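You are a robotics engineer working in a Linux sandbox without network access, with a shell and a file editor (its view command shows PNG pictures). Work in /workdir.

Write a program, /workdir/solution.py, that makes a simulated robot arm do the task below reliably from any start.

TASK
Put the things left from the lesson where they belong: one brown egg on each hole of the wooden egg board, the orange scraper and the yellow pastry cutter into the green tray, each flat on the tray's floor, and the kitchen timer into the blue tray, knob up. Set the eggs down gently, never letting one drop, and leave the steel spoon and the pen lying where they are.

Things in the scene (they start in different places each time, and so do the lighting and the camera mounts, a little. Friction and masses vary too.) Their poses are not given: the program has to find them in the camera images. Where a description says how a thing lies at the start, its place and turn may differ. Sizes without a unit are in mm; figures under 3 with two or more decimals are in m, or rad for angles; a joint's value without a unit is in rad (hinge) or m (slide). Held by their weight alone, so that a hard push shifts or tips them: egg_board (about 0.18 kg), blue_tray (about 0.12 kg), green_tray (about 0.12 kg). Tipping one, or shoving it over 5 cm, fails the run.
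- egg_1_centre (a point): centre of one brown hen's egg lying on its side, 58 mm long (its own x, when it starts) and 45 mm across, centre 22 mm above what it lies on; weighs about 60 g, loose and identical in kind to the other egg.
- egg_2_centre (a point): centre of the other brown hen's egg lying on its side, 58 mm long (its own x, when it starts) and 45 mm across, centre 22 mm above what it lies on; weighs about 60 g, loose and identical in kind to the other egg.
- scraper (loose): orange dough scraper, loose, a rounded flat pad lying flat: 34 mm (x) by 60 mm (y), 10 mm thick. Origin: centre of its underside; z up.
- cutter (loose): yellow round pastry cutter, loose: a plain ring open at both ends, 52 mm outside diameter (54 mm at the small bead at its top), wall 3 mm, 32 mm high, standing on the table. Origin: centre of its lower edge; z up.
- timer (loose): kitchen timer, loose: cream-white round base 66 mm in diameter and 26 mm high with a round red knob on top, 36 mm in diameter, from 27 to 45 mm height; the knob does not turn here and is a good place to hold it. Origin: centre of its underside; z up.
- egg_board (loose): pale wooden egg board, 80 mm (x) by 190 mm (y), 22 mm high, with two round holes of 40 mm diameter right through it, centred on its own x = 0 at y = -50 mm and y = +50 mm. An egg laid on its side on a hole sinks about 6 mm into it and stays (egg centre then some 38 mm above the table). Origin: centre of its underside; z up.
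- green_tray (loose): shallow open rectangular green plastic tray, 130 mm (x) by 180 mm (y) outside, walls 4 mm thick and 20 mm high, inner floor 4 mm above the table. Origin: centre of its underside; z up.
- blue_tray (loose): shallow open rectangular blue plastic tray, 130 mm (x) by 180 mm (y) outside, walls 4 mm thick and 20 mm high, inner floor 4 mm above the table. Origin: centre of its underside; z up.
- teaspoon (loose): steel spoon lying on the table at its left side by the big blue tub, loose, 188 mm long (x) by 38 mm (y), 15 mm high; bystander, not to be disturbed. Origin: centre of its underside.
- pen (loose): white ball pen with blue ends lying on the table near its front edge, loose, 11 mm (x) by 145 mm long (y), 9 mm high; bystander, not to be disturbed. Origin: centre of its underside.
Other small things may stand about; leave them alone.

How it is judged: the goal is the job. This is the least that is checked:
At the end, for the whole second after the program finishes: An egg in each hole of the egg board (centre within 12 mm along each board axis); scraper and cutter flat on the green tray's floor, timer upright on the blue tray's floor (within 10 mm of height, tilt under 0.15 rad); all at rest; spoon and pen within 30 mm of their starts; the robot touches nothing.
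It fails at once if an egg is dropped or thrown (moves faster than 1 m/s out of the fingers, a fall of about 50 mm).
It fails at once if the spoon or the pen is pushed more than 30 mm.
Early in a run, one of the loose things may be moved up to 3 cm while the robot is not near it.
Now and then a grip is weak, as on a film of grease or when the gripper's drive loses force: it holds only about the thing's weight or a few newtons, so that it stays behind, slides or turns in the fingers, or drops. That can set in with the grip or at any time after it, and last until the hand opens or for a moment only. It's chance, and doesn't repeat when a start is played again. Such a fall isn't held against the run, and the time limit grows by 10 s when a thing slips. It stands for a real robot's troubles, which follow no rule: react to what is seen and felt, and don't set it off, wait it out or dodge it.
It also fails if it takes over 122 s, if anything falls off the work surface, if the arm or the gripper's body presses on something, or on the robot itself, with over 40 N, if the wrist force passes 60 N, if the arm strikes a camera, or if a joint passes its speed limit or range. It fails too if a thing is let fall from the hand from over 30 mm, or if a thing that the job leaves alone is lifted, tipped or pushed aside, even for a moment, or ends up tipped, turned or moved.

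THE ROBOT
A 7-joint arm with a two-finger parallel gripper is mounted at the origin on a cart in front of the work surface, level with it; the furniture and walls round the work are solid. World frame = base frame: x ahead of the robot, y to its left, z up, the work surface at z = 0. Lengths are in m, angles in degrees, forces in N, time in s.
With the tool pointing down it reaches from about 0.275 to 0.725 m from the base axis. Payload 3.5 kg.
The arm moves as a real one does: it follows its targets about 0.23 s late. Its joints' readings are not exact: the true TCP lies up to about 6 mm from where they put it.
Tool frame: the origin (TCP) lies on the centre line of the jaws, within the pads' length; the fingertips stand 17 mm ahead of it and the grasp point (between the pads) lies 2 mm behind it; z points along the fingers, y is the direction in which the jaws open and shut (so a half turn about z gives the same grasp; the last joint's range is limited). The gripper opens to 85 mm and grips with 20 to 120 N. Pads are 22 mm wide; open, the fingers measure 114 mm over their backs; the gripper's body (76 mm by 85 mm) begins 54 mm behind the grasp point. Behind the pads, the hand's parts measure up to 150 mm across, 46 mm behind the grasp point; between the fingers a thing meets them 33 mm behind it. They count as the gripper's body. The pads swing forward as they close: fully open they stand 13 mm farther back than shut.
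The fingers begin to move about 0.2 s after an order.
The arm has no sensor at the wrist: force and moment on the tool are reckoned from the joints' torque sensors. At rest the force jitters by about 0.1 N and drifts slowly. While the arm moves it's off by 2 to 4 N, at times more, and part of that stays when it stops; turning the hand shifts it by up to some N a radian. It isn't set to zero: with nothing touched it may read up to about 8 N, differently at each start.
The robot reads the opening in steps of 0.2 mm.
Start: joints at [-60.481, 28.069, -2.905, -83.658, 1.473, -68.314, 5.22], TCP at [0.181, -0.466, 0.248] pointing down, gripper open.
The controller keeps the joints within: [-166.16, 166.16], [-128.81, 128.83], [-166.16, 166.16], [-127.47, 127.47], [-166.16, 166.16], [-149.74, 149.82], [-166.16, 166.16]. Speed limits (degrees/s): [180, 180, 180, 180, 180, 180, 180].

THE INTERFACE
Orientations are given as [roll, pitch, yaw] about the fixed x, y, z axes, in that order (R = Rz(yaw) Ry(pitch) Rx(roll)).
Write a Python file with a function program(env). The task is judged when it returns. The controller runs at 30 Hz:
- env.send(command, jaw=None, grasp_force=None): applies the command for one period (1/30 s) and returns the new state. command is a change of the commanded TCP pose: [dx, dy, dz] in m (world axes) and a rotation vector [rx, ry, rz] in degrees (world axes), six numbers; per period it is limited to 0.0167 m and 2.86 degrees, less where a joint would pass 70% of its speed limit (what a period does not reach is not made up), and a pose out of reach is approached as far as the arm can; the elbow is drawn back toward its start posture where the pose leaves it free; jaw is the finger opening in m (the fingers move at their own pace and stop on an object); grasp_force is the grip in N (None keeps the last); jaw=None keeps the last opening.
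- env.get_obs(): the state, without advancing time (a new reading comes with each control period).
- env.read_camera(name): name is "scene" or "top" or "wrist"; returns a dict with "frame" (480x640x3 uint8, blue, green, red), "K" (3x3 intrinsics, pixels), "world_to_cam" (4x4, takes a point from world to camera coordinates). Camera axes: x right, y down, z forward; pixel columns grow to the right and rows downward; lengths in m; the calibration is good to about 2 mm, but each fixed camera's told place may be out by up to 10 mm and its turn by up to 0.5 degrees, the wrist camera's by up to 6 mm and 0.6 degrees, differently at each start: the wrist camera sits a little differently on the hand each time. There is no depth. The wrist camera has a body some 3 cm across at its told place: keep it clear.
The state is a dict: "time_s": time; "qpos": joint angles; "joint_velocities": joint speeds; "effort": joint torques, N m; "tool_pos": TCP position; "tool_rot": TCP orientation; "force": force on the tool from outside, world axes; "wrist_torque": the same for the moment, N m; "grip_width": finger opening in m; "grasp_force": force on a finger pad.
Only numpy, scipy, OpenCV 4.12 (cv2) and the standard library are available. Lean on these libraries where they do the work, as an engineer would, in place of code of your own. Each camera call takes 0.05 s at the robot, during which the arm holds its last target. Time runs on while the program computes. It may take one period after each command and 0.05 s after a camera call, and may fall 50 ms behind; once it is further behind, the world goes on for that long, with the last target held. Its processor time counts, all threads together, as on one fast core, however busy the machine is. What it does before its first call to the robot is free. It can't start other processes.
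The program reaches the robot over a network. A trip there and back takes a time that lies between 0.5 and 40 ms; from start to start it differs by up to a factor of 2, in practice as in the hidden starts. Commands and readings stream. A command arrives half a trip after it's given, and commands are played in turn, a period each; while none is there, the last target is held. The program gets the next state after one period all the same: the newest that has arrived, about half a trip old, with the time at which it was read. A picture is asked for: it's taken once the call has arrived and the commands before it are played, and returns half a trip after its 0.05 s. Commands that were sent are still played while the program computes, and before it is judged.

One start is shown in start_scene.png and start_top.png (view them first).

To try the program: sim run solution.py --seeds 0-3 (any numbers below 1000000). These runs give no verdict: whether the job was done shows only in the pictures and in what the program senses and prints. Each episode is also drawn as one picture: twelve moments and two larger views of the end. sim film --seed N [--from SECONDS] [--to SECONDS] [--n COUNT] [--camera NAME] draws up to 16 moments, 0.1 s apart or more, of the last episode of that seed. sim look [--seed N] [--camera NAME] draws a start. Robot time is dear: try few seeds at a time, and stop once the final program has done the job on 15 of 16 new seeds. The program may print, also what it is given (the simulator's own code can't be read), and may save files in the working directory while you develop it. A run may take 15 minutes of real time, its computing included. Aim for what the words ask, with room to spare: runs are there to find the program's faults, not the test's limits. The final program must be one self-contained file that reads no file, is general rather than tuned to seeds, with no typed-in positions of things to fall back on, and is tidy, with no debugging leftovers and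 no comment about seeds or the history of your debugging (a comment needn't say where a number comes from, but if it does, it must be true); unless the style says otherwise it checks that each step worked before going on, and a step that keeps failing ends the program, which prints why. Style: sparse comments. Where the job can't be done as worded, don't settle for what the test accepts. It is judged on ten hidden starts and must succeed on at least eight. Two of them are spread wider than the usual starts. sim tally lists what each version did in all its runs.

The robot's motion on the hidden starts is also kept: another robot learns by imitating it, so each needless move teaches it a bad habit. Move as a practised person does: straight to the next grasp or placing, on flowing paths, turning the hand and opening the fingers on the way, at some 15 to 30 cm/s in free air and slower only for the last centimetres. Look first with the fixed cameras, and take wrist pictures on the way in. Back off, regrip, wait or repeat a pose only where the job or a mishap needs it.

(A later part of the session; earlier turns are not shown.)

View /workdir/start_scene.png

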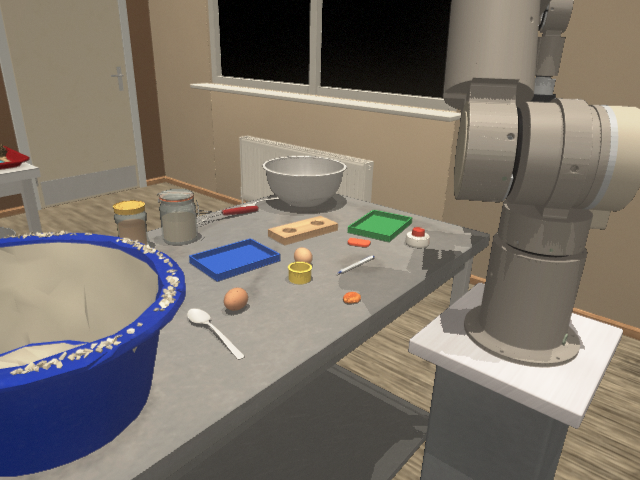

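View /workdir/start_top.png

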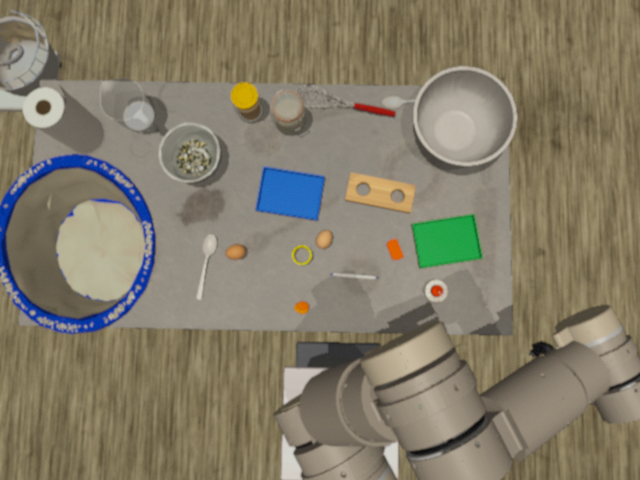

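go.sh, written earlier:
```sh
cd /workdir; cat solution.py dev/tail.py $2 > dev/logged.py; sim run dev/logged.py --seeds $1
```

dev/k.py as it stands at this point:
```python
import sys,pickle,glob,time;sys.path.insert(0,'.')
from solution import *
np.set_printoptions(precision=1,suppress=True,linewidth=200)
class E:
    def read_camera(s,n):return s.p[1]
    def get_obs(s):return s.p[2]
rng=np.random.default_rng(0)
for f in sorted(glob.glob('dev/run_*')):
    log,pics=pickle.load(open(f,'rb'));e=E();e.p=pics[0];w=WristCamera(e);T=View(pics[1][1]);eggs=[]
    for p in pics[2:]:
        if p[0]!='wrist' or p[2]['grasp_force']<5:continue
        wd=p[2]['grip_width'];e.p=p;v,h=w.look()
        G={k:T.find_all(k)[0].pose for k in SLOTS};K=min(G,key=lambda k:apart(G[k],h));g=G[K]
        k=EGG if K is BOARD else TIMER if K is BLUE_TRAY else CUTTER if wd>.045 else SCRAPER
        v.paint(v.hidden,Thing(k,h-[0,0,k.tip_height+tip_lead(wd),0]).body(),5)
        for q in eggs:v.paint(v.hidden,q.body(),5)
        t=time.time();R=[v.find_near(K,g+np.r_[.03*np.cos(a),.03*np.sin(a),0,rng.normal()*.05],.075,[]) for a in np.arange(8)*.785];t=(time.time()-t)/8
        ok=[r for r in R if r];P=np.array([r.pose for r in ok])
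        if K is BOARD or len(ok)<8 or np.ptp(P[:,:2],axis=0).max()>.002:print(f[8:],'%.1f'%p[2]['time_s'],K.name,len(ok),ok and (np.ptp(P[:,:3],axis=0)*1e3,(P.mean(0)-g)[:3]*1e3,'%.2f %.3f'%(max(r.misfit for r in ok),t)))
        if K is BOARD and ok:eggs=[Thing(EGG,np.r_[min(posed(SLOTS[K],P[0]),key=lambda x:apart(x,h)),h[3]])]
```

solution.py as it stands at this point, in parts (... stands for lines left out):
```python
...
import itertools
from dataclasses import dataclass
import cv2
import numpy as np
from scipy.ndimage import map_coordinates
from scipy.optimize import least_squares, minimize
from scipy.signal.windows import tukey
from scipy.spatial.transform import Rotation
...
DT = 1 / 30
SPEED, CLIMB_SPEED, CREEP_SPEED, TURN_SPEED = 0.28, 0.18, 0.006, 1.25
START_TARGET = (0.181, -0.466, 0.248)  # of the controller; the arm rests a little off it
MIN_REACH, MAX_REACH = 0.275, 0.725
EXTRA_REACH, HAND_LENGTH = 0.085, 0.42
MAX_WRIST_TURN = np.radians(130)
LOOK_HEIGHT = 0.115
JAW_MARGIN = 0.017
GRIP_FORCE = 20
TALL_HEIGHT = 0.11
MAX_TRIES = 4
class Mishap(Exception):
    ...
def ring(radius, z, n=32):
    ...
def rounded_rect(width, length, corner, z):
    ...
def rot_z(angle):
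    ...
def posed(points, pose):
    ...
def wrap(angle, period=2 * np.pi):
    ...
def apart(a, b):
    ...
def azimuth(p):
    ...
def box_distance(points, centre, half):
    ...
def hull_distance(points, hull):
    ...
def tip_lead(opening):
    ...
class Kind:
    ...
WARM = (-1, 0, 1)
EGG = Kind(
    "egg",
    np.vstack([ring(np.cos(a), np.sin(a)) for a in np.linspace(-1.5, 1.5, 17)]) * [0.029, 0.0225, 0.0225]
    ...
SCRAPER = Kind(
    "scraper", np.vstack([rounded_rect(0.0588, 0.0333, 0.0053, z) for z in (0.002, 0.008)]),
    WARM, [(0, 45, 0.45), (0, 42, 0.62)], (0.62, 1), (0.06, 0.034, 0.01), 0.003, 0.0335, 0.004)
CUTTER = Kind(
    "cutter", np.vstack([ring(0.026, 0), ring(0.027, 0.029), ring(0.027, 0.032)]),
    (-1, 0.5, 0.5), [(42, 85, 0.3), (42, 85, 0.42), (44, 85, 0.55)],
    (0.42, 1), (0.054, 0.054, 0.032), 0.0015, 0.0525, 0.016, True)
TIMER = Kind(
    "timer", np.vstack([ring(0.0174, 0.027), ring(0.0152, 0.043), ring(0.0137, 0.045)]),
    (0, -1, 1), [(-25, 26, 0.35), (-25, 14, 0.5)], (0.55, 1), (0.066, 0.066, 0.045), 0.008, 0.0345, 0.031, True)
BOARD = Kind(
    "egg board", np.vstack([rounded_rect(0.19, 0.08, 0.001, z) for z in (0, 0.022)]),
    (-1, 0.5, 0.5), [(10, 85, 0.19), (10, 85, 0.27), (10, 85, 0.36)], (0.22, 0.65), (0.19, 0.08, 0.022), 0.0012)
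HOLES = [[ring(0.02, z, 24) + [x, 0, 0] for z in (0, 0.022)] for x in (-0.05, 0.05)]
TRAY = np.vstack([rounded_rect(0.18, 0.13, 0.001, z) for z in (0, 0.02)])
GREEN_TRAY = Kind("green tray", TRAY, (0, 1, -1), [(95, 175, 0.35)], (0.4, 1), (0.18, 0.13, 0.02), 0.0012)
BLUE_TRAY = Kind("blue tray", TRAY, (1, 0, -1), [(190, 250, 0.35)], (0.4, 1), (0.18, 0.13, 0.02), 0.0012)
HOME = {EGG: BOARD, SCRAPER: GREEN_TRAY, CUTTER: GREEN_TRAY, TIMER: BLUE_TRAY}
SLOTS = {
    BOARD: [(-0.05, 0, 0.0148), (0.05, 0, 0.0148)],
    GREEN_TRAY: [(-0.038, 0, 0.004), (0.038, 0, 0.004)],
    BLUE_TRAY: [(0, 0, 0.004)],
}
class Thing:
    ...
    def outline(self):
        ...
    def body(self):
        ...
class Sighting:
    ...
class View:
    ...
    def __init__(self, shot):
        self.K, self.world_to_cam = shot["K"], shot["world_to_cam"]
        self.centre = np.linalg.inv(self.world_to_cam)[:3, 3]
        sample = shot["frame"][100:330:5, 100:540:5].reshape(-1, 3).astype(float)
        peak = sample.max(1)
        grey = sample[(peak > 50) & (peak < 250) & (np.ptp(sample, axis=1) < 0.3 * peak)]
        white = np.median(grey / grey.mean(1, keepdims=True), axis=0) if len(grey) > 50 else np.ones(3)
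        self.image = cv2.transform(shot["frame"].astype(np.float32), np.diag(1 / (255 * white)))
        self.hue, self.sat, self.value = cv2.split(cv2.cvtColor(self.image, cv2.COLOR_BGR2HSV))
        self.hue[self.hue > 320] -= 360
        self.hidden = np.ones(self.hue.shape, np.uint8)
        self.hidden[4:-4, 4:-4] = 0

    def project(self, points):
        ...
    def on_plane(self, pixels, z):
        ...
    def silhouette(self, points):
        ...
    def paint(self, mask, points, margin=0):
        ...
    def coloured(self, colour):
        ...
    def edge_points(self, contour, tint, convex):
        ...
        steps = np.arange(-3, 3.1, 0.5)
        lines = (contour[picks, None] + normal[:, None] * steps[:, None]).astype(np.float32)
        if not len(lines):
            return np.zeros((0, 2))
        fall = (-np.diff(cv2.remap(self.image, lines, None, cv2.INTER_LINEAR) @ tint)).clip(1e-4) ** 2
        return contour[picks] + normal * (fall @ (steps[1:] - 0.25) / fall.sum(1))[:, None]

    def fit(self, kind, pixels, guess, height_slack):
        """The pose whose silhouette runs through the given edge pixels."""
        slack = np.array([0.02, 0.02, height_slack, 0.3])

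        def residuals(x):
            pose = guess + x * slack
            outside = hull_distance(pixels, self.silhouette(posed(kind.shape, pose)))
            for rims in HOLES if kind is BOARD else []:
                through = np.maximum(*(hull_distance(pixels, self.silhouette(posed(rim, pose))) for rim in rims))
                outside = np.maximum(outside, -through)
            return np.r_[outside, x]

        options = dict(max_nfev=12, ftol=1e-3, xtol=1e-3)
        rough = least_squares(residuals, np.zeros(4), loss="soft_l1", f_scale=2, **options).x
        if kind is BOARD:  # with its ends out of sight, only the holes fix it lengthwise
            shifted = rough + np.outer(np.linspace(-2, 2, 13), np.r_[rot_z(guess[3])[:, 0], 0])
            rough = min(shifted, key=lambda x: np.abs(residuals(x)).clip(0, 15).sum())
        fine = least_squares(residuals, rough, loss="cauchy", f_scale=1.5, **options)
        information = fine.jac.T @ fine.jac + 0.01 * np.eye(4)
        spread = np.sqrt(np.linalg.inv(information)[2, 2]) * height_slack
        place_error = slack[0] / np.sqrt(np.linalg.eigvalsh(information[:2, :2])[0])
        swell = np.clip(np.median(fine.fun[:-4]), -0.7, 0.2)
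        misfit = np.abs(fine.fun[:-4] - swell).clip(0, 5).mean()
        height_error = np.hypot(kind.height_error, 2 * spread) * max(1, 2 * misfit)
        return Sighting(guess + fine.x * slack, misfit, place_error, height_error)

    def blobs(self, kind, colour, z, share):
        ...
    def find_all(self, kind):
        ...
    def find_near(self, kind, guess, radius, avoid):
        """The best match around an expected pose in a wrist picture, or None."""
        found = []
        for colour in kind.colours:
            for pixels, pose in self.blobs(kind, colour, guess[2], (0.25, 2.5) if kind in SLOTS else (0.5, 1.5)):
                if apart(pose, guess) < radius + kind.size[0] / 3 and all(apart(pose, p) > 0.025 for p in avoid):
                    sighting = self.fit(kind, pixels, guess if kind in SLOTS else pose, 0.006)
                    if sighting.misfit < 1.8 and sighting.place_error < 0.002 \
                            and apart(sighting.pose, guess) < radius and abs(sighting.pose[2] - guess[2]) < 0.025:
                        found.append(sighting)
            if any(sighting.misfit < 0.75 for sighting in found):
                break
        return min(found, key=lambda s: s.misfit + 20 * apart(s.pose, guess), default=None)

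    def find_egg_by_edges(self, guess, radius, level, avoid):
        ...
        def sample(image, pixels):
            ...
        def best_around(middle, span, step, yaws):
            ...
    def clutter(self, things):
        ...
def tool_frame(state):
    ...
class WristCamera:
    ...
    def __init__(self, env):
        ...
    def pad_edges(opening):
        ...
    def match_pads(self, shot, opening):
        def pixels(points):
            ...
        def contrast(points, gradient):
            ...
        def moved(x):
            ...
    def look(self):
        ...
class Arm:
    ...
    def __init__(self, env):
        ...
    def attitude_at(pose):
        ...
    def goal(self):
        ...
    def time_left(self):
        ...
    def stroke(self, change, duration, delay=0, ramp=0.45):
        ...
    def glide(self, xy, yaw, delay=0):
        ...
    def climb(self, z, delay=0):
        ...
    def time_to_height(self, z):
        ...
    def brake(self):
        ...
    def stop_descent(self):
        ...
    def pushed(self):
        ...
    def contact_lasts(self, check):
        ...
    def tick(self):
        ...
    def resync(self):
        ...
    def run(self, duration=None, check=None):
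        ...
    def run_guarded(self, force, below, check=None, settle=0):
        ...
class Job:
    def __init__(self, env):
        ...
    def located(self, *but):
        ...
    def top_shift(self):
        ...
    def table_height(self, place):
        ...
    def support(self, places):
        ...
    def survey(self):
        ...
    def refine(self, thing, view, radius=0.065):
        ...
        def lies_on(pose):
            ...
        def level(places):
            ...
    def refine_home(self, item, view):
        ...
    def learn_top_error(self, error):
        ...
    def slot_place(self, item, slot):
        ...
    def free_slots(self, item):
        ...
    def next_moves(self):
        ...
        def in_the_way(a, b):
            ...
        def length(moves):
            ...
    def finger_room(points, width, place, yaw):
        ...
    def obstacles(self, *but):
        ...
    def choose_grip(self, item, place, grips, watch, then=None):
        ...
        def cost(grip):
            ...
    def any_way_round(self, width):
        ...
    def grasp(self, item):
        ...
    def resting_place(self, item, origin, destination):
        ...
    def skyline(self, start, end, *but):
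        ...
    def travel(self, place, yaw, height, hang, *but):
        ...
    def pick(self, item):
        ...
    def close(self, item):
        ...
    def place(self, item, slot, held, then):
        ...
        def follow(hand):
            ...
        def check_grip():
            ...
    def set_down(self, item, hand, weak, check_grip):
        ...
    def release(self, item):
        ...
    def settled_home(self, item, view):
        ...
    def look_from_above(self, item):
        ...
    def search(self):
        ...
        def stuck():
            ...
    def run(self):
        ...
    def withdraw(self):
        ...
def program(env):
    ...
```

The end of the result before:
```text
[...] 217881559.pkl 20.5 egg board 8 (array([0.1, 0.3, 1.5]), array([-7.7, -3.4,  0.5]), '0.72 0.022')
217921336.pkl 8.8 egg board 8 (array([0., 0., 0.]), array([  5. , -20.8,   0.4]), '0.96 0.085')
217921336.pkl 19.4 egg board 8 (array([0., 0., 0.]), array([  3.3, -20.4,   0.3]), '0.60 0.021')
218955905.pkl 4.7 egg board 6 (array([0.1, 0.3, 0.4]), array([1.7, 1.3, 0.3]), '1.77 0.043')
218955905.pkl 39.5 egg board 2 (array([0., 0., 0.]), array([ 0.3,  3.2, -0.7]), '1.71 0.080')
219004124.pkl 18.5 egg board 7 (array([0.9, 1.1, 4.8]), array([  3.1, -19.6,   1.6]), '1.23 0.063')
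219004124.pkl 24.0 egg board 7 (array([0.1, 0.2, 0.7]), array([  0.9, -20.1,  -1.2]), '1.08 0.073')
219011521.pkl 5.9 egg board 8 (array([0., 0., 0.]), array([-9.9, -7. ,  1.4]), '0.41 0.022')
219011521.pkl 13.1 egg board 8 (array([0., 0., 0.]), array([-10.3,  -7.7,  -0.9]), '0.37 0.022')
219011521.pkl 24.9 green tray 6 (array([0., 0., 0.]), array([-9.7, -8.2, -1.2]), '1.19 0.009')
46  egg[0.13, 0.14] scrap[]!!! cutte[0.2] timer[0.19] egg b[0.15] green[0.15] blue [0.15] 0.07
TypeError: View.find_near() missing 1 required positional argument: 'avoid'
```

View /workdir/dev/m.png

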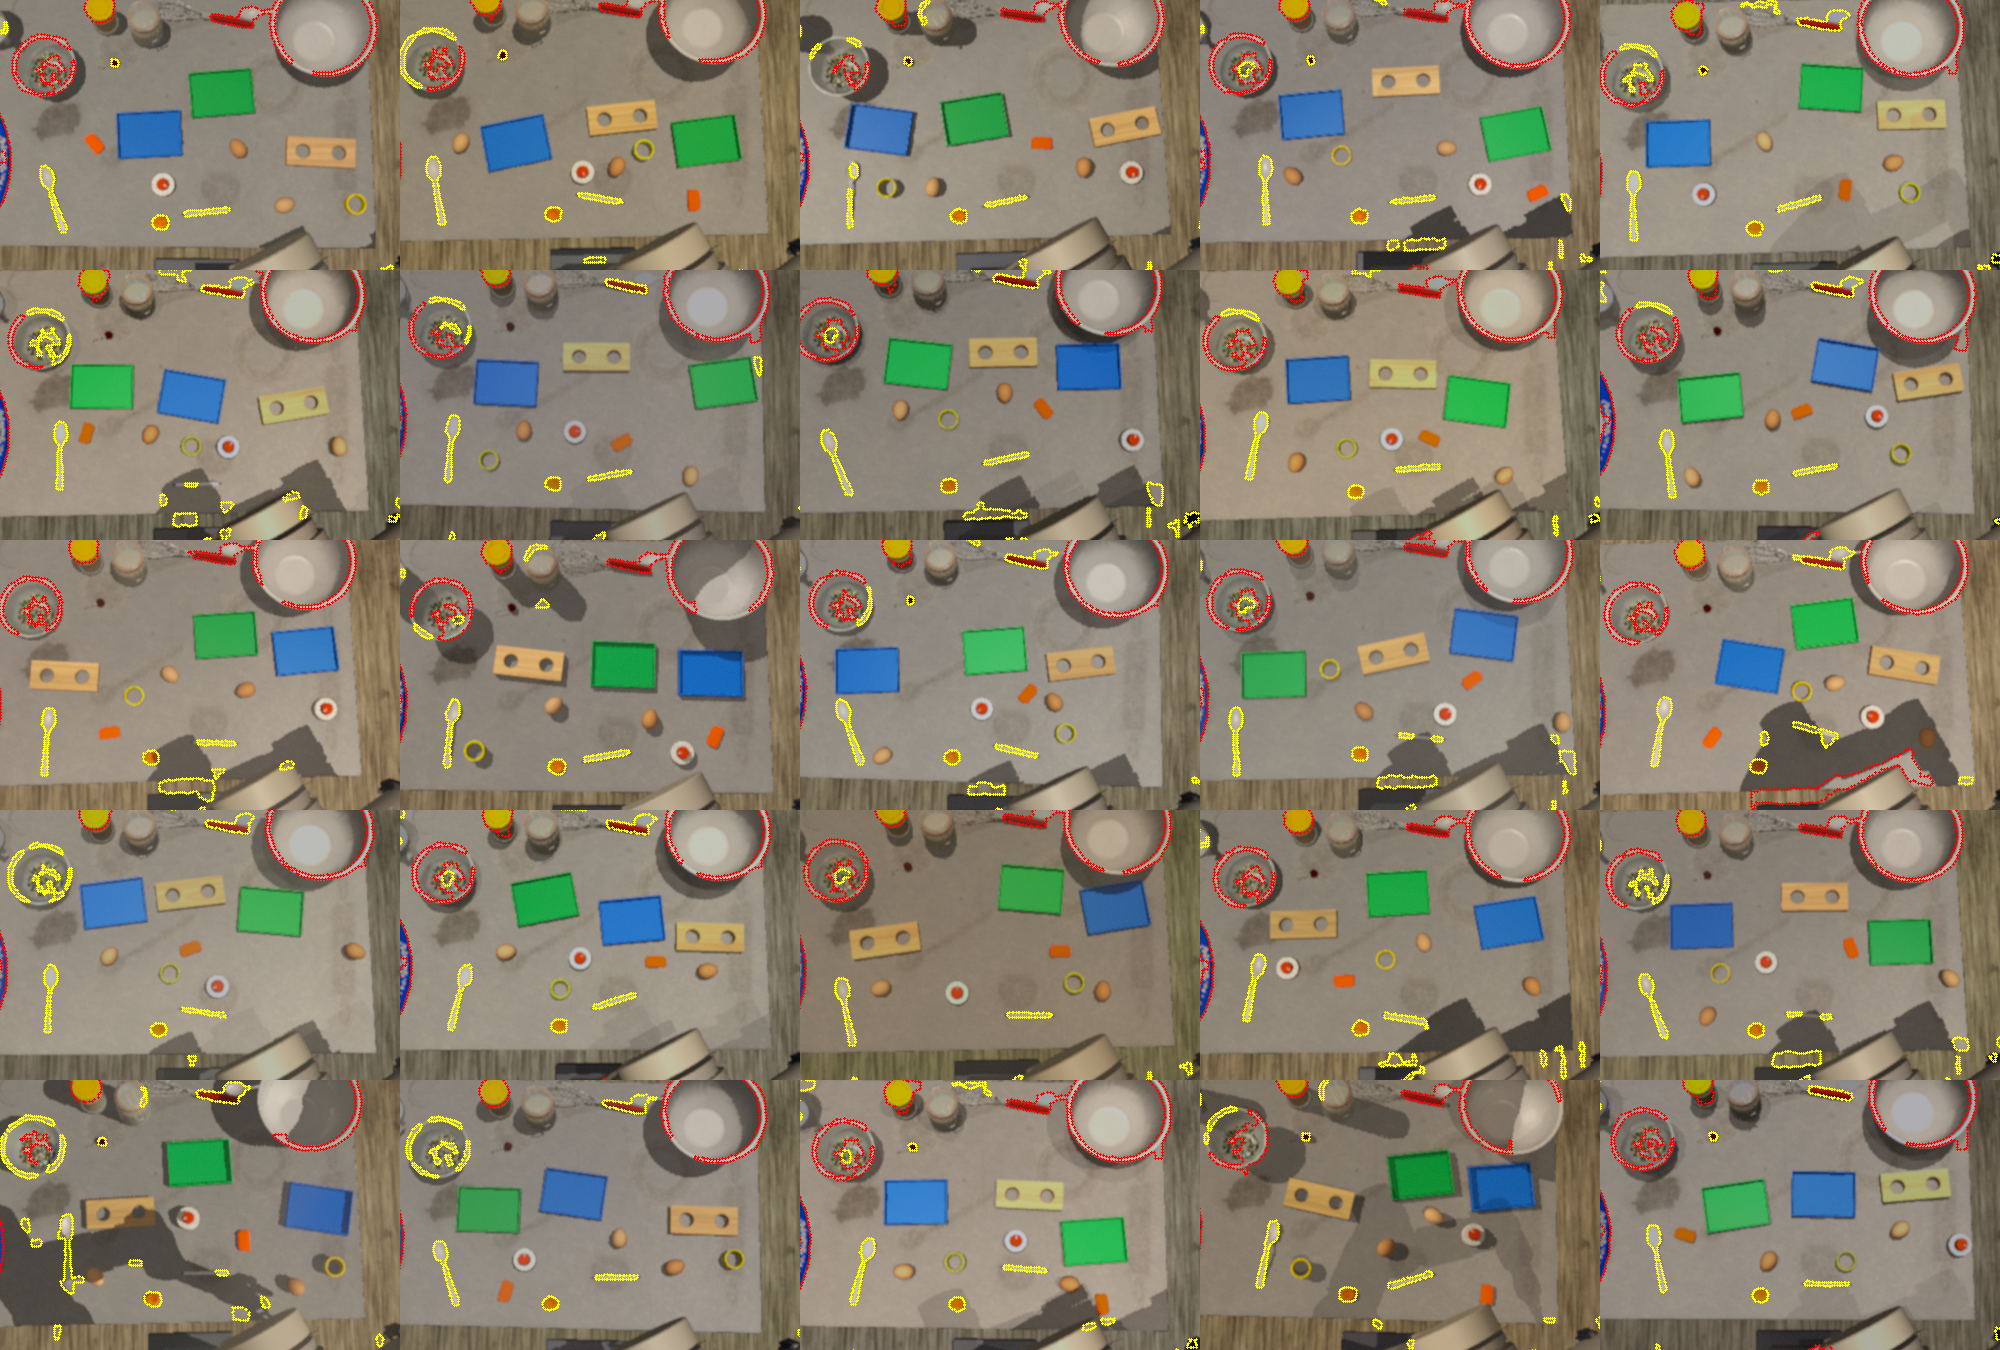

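```bash
cd /workdir; python3 - <<'E'
s=open('solution.py').read()
def R(a,b):
    global s
    assert a in s,a
    s=s.replace(a,b)
def B(a,b,new):
    global s
    i=s.index(a);j=s.index(b,i);s=s[:i]+new+s[j:]
B("        rough = least_squares","        fine = least",'        rough = least_squares(residuals, np.zeros(4), loss="cauchy", f_scale=6, **options).x\n')
R("    def fit(self",'''    def rough_pose(self, kind, pixels, guess):
        """Grid search for a partly seen tray or board around its expected pose."""
        points = self.on_plane(pixels[::2], guess[2] + 0.7 * kind.size[2]) - guess[:3]
        shifts = np.mgrid[-0.052:0.053:0.004, -0.052:0.053:0.004].reshape(2, -1).T
        candidates = []
        for yaw in guess[3] + np.linspace(-0.21, 0.21, 7):
            x, y = np.abs((points @ rot_z(yaw)).T[:2, None] - shifts.T[:, :, None])
            outside = np.maximum(x - kind.size[0] / 2, y - kind.size[1] / 2)
            if kind is BOARD:
                outside = np.maximum(outside, 0.018 - np.hypot(x - 0.05, y))
            cost = np.abs(outside).clip(0, 0.008).mean(1) + 0.003 * np.hypot(*shifts.T)
            candidates.append((cost.min(), *(guess[:3] + rot_z(yaw)[:, :2] @ shifts[cost.argmin()]), yaw))
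        return np.array(min(candidates)[1:])

    def fit(self''')
R("                    sighting = self.fit(kind, pixels, guess if kind in SLOTS else pose, 0.006)","                    start = self.rough_pose(kind, pixels, guess) if kind in SLOTS else pose\n                    sighting = self.fit(kind, pixels, start, 0.006)")
open('solution.py','w').write(s)
s=open('dev/k.py').read()
s=s.replace("rng=np","V=[];rng=np").replace("        if K is BOARD and ok","""        if len(ok)<8 or max(r.misfit for r in ok)>1:
            im=p[1]['frame'].copy();im[v.hidden>0,0]=120
            for px,_ in v.blobs(K,K.colours[0],0,(.25,2.5)):
                for q in px:cv2.circle(im,(int(q[0]),int(q[1])),2,(0,0,255),-1)
            V.append(im)
        if K is BOARD and ok""")+"V=(V+[V[0]*0]*6)[:6];cv2.imwrite('dev/m.png',np.vstack([np.hstack(V[:3]),np.hstack(V[3:])]))\n"
open('dev/k.py','w').write(s)
E
OMP_NUM_THREADS=1 OPENBLAS_NUM_THREADS=1 python3 dev/k.py
```

View /workdir/dev/m.png

```text
215669667.pkl 13.2 egg board 8 (array([0., 0., 0.]), array([-7.2, -7.4, -1.2]), '0.53 0.018')
215669667.pkl 33.5 egg board 8 (array([0., 0., 0.]), array([-7.7, -7.4,  0.6]), '0.33 0.015')
215669667.pkl 38.5 egg board 8 (array([0., 0., 0.]), array([-8.4, -6.6,  0.4]), '0.51 0.016')
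216017617.pkl 20.8 egg board 8 (array([0., 0., 0.]), array([-2.6, -4.7, -0.2]), '0.51 0.016')
216017617.pkl 25.7 egg board 8 (array([0., 0., 0.]), array([-1.2, -5.9,  0.2]), '0.31 0.015')
216034447.pkl 13.1 egg board 8 (array([0., 0., 0.]), array([-7.2, -7.4, -1.2]), '0.56 0.016')
216034447.pkl 30.1 egg board 8 (array([0., 0., 0.]), array([-8.4, -7.6,  0.6]), '0.58 0.015')
216038162.pkl 4.8 egg board 8 (array([0., 0., 0.]), array([20.9,  5.8,  0. ]), '0.53 0.017')
216038162.pkl 16.5 egg board 0 []
216049992.pkl 10.6 egg board 8 (array([0., 0., 0.]), array([ 4.8, -6.6, -2.6]), '0.19 0.014')
216049992.pkl 26.1 egg board 8 (array([0., 0., 0.]), array([ 5.1, -7.8,  0.8]), '0.14 0.013')
217562797.pkl 23.4 egg board 8 (array([0., 0., 0.]), array([ 7.6,  7.6, -0. ]), '0.19 0.016')
217562797.pkl 28.7 egg board 8 (array([0., 0., 0.]), array([ 6. ,  8.1, -0.1]), '0.18 0.016')
217572536.pkl 25.7 egg board 8 (array([0., 0., 0.]), array([ -8. , -11.4,   0.1]), '0.49 0.015')
217572536.pkl 31.2 egg board 8 (array([0., 0., 0.]), array([ -9. , -12.3,   1. ]), '0.18 0.015')
217572750.pkl 10.7 egg board 8 (array([0., 0., 0.]), array([2.2, 4.3, 0.6]), '0.43 0.017')
217572750.pkl 16.6 egg board 8 (array([0., 0., 0.]), array([1.4, 6.5, 0.3]), '0.25 0.018')
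217590041.pkl 10.2 egg board 8 (array([0., 0., 0.]), array([4.9, 0.9, 1.3]), '0.39 0.015')
217590041.pkl 21.9 egg board 8 (array([0., 0., 0.]), array([4.1, 1.1, 1.3]), '0.10 0.016')
217879992.pkl 29.2 egg board 8 (array([0., 0., 0.]), array([28.2,  9.1,  1.6]), '0.41 0.020')
217879992.pkl 50.2 egg board 8 (array([0., 0., 0.]), array([27.5, 12. ,  1.5]), '0.75 0.017')
217881559.pkl 9.9 egg board 8 (array([0., 0., 0.]), array([-9.9, -7.3,  1.8]), '0.45 0.019')
217881559.pkl 20.5 egg board 8 (array([0., 0., 0.]), array([-7.7, -3.5,  0.7]), '0.41 0.019')
217921336.pkl 8.8 egg board 8 (array([0., 0., 0.]), array([  5. , -20.8,   0.4]), '0.96 0.081')
217921336.pkl 19.4 egg board 8 (array([0., 0., 0.]), array([  3.3, -20.4,   0.3]), '0.60 0.017')
218955905.pkl 4.7 egg board 8 (array([0., 0., 0.]), array([1.7, 1.2, 0.4]), '0.34 0.017')
218955905.pkl 39.5 egg board 1 (array([0., 0., 0.]), array([ 0.3,  3.2, -0.7]), '1.71 0.069')
219004124.pkl 18.5 egg board 8 (array([0., 0., 0.]), array([  2.9, -19.4,   2.3]), '1.05 0.049')
219004124.pkl 24.0 egg board 8 (array([0., 0., 0.]), array([  1. , -20.1,  -1.1]), '1.06 0.057')
219011521.pkl 5.9 egg board 8 (array([0., 0., 0.]), array([-9.9, -7. ,  1.4]), '0.41 0.019')
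219011521.pkl 13.1 egg board 8 (array([0., 0., 0.]), array([-10.3,  -7.7,  -0.9]), '0.37 0.016')
```

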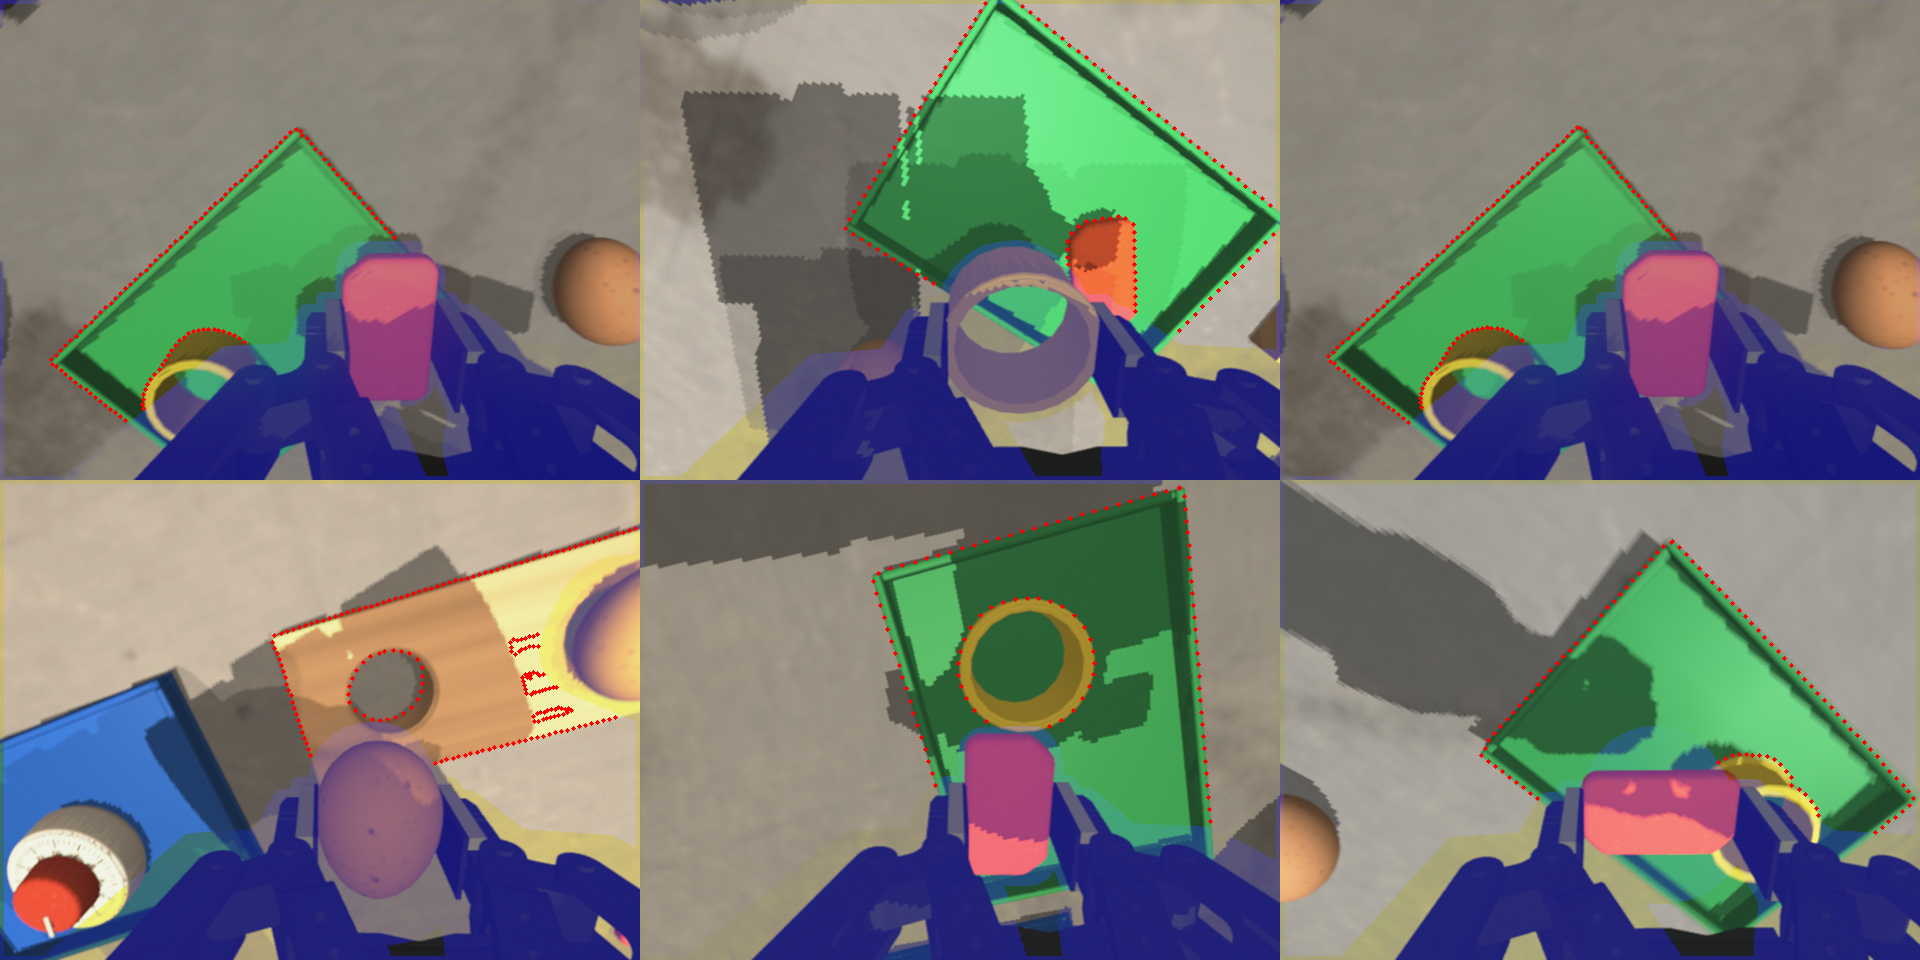

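```bash
cd /workdir; python3 - <<'E'
import pickle,sys;sys.path.insert(0,'.')
from solution import *
for f,t in(('216038162',16.5),('218955905',39.5),('219004124',24)):
    log,pics=pickle.load(open(f'dev/run_{f}.pkl','rb'));p=min(pics,key=lambda p:abs(p[2]['time_s']-t));v=View(p[1]);im=p[1]['frame'].astype(int)
    m=(im[...,2]>235)&(im[...,1]>220)&(im[...,2]-im[...,0]>35);print(m.sum(),np.percentile(im[m],[2,50,98],axis=0),np.percentile(v.hue[m],[2,50,98]),np.percentile(v.sat[m],[2,50,98]))
for i in(5,8,22):
    im=cv2.imread(f'dev/look/wrist_{i}.png');print(im[90,150],im[110,20],im.reshape(-1,3).max(0))
E
```

```text
13503 [[149. 221. 238.]
 [164. 234. 241.]
 [175. 241. 242.]] [58.69709396 74.15167999 84.02300262] [0.18168879 0.21490292 0.24751596]
16579 [[152. 224. 238.]
 [168. 237. 240.]
 [180. 241. 240.]] [58.72626877 73.48356628 81.33366394] [0.18400194 0.22495683 0.26269782]
13029 [[ 97. 222. 241.]
 [177. 237. 246.]
 [200. 244. 247.]] [44.7665329  54.03415298 62.34138489] [0.13739146 0.23487128 0.58881381]
[205 222 230] [180 203 217] [248 247 244]
[64 70 75] [170 195 214] [248 246 244]
[61 65 68] [157 174 187] [239 237 235]
```

```bash
cd /workdir; python3 - <<'E'
s=open('solution.py').read()
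a="        self.hue, self.sat, self.value ="
s=s.replace(a,"""        clipped = shot["frame"][..., 2] > max(225, shot["frame"][..., 2].max() - 12.0)
        blue, green, red = self.image[clipped].T
        self.image[clipped, 2] = np.maximum(red, green + ((green - blue) / 2).clip(0, 0.08))  # red burns out first
"""+a)
open('solution.py','w').write(s)
E
OMP_NUM_THREADS=1 OPENBLAS_NUM_THREADS=1 python3 dev/k.py | grep -v " 8 .*'0\.";python3 dev/off.py 2>&1| grep '!!!'; sh dev/go.sh 31-32 | grep -v 'guarded False';sh dev/go.sh 5-5 | grep -v 'guarded False'
```

```text
219004124.pkl 18.5 egg board 8 (array([0., 0., 0.]), array([  2.9, -19.4,   2.3]), '1.05 0.057')
46  egg[0.13, 0.14] scrap[]!!! cutte[0.2] timer[0.19] egg b[0.15] green[0.15] blue [0.15] 0.07
seed 31: ran (35.99 s, 0.12 s of it while the program computed)
  peaks (forces smoothed over 0.04 s; joint_speed as a share of its limit): {'wrist_N': 13.9, 'joint_speed': 0.5}
  printed:
      1.82 find_near egg at [ 0.4457 -0.3653 -0.0065] d=[-9.6 -5.  -6.5] misfit 0.68 herr 27.4
      3.18 close w=41.8 err=[-0.3 -0.4  0.2]
      5.92 find_near egg board at [0.6594 0.2256 0.0012] d=[-4.5 -3.5  1.4] misfit 0.35 herr 1.4
      7.81 run_guarded True dz=-5.8
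      10.77 find_near egg at [ 0.399   0.2372 -0.0052] d=[ 0.7  1.8 -6. ] misfit 0.63 herr 25.1
      12.07 close w=42.5 err=[0.4 0.2 1.3]
      13.60 find_near egg board at [ 0.6583  0.2249 -0.0021] d=[-1.1 -0.8 -3.1] misfit 0.58 herr 1.6
      15.07 run_guarded True dz=-2.7
      17.36 find_near scraper at [ 0.4429  0.0221 -0.0018] d=[ 0.6 -0.7 -1.4] misfit 0.57 herr 3.7
      18.72 close w=32.7 err=[0.3 0.1 1.1]
      20.72 find_near green tray at [ 0.6368 -0.2969 -0.0007] d=[-2.4 -2.2 -0.1] misfit 0.41 herr 1.2
      22.18 run_guarded True dz=1.0
      22.51 find_near scraper at [ 0.6189 -0.3312  0.0066] d=[1.3 1.  3.3] misfit 0.48 herr 3.0
      23.81 find_near cutter at [ 0.5475 -0.1507  0.0002] d=[10.6 15.7  0.4] misfit 0.63 herr 2.2
      25.11 close w=51.5 err=[-0.  -0.8  1.4]
      26.31 find_near green tray at [ 0.637  -0.2969 -0.001 ] d=[ 0.2  0.1 -0.7] misfit 0.20 herr 1.4
      27.77 run_guarded True dz=0.8
      28.10 find_near cutter at [ 0.6327 -0.2578  0.0035] d=[ 0.3 -0.7  0. ] misfit 0.55 herr 1.7
      29.52 find_near timer at [ 0.571  -0.0521  0.0027] d=[-0.4  0.2  3. ] misfit 0.37 herr 8.1
      30.75 close w=32.9 err=[ 0.1 -0.2  1.1]
      31.88 find_near blue tray at [ 0.7215 -0.0224 -0.0006] d=[-0.8 -1.6 -0.3] misfit 0.28 herr 1.2
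      33.38 run_guarded True dz=0.5
      33.72 find_near timer at [ 0.711  -0.0231  0.006 ] d=[1.7 0.3 2.4] misfit 0.56 herr 9.0
    Everything is put away.
    /workdir/dev/run_219700835.pkl
seed 32: ran (40.2 s, 0.3 s of it while the program computed)
  peaks (forces smoothed over 0.04 s; joint_speed as a share of its limit): {'wrist_N': 13.77, 'joint_speed': 0.41}
  printed:
      1.48 find_near timer at [ 0.3747 -0.3991 -0.0078] d=[  1.5 -18.7  -7.8] misfit 0.78 herr 12.9
      2.66 close w=33.0 err=[ 0.3 -0.4  1.1]
      5.83 find_near blue tray at [ 0.644   0.2584 -0.0011] d=[ 3.2 -8.2 -0.6] misfit 0.54 herr 1.4
      7.21 run_guarded True dz=0.8
      7.54 find_near timer at [0.6327 0.2585 0.0058] d=[ 1.3 -0.2  2.9] misfit 0.58 herr 9.4
      8.82 find_near scraper at [ 0.4902  0.3761 -0.0016] d=[-0.3  0.1 -0.7] misfit 0.51 herr 3.3
      10.14 close w=32.7 err=[-0.2 -0.2  0.9]
      12.88 find_near green tray at [ 0.493  -0.276  -0.0042] d=[-0.5 -8.4 -3.4] misfit 0.23 herr 1.6
      14.16 run_guarded True dz=2.0
      14.49 find_near scraper at [ 0.4942 -0.2363  0.0057] d=[2.9 1.4 4.9] misfit 0.45 herr 3.0
      15.91 find_near egg at [ 0.4073 -0.1398 -0.0091] d=[ -8.5 -31.6  -7.2] misfit 0.67 herr 26.8
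      17.29 close w=41.8 err=[ 0.  -0.3  1.1]
      19.39 run_guarded True dz=-10.9
    egg, 19.7 s: the grip went weak
      20.69 find_near egg board NONE
      20.69 find_near egg at [ 0.4197 -0.1376 -0.0069] d=[ 1.8 -3.7 -4.9] misfit 0.70 herr 28.0
      20.69 find_near egg at [ 0.4197 -0.1377 -0.0072] d=[ 0.2 -2.  -5.2] misfit 0.69 herr 27.5
      22.26 close w=41.8 err=[ 0.4 -0.2  1.2]
      23.73 find_near egg board at [ 0.6648 -0.0188  0.0015] d=[ 1.1 -0.2  2.9] misfit 1.09 herr 3.0
      24.73 run_guarded True dz=4.7
      25.99 find_near egg board at [ 0.6643 -0.0161  0.0009] d=[-1.   3.1  1.8] misfit 0.16 herr 1.3
      25.99 find_near egg NONE
      26.97 find_near egg at [ 0.5607 -0.0284 -0.0071] d=[-1.8 -1.3 -6.9] misfit 1.06 herr 42.4
      28.28 close w=42.5 err=[ 0.2 -0.3  1.3]
      30.08 find_near egg board at [ 0.6649 -0.0154  0.    ] d=[ 0.5  0.8 -0.1] misfit 0.43 herr 1.4
      31.53 run_guarded True dz=-4.5
      33.02 find_near cutter at [ 0.5638  0.0819 -0.0012] d=[-1.6  0.3 -1.1] misfit 0.64 herr 2.3
      34.27 close w=51.8 err=[ 0.6 -0.1  1.5]
      36.27 find_near green tray at [ 0.4928 -0.2748 -0.0025] d=[-0.5  0.5 -1.1] misfit 0.45 herr 1.3
      37.52 run_guarded True dz=1.7
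      37.85 find_near cutter at [ 0.4959 -0.3116  0.0038] d=[1.8 0.7 1.7] misfit 0.52 herr 1.6
    Everything is put away.
    /workdir/dev/run_219707364.pkl
    WEAK [17.5, 17.6]
seed 31 drawn, picture: /workdir/pics/film_23_31.png
seed 32 drawn, picture: /workdir/pics/film_23_32.png
2 run
seed 5: ran (32.24 s, 0.08 s of it while the program computed)
  peaks (forces smoothed over 0.04 s; joint_speed as a share of its limit): {'wrist_N': 11.79, 'joint_speed': 0.33}
  printed:
      1.71 find_near egg at [ 0.4291 -0.4037 -0.0081] d=[ 3.3 -6.6 -8.1] misfit 0.55 herr 22.0
      3.06 close w=41.7 err=[ 0.2 -0.7  1.2]
      4.19 find_near egg board at [ 0.5529 -0.2822 -0.0004] d=[ 3.3 -2.3 -0.1] misfit 0.69 herr 1.7
      5.85 run_guarded True dz=-4.4
      7.87 find_near timer at [ 0.4388 -0.0902  0.0011] d=[1.2 1.7 1.4] misfit 0.30 herr 8.1
      9.05 close w=33.0 err=[-0.2  0.   0.9]
      10.32 find_near blue tray at [ 0.5873  0.0106 -0.0012] d=[ 1.2  2.1 -1. ] misfit 0.17 herr 1.2
      11.71 run_guarded True dz=1.3
      12.04 find_near timer at [0.5881 0.0104 0.0051] d=[ 0.9 -0.2  2.1] misfit 0.52 herr 8.3
      13.19 find_near cutter at [ 0.4419  0.0146 -0.0008] d=[ 0.2  1.3 -0. ] misfit 0.41 herr 1.7
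      14.45 close w=51.6 err=[0.1 0.2 0.9]
      16.05 find_near green tray at [0.6209 0.2693 0.0001] d=[0.3 2.8 0.8] misfit 0.10 herr 1.3
      17.43 run_guarded True dz=0.4
      17.77 find_near cutter at [0.6072 0.2312 0.0035] d=[ 0.1 -0.3 -0.2] misfit 0.54 herr 1.7
      18.92 find_near scraper at [ 0.5052  0.3004 -0.0001] d=[ 17.8 -10.4   0.3] misfit 0.49 herr 3.3
      20.24 close w=32.7 err=[ 1.  -0.6  1.5]
      21.24 find_near green tray at [ 0.6201  0.2697 -0.0015] d=[-0.7  0.2 -1.2] misfit 0.18 herr 1.2
      22.76 run_guarded True dz=0.6
      23.09 find_near scraper at [0.611  0.308  0.0055] d=[1.  0.2 2.2] misfit 0.81 herr 5.0
      24.65 find_near egg at [ 0.4768  0.13   -0.0043] d=[-1.5  2.  -3.7] misfit 0.64 herr 25.7
      25.97 close w=42.5 err=[0.3 0.1 1.1]
      27.90 find_near egg board at [ 0.5521 -0.2818  0.0002] d=[-0.8  0.4  0.8] misfit 0.22 herr 1.3
      29.59 run_guarded True dz=-4.7
    Everything is put away.
    /workdir/dev/run_219760027.pkl
seed 5 drawn, picture: /workdir/pics/film_24_5.png
1 run
```

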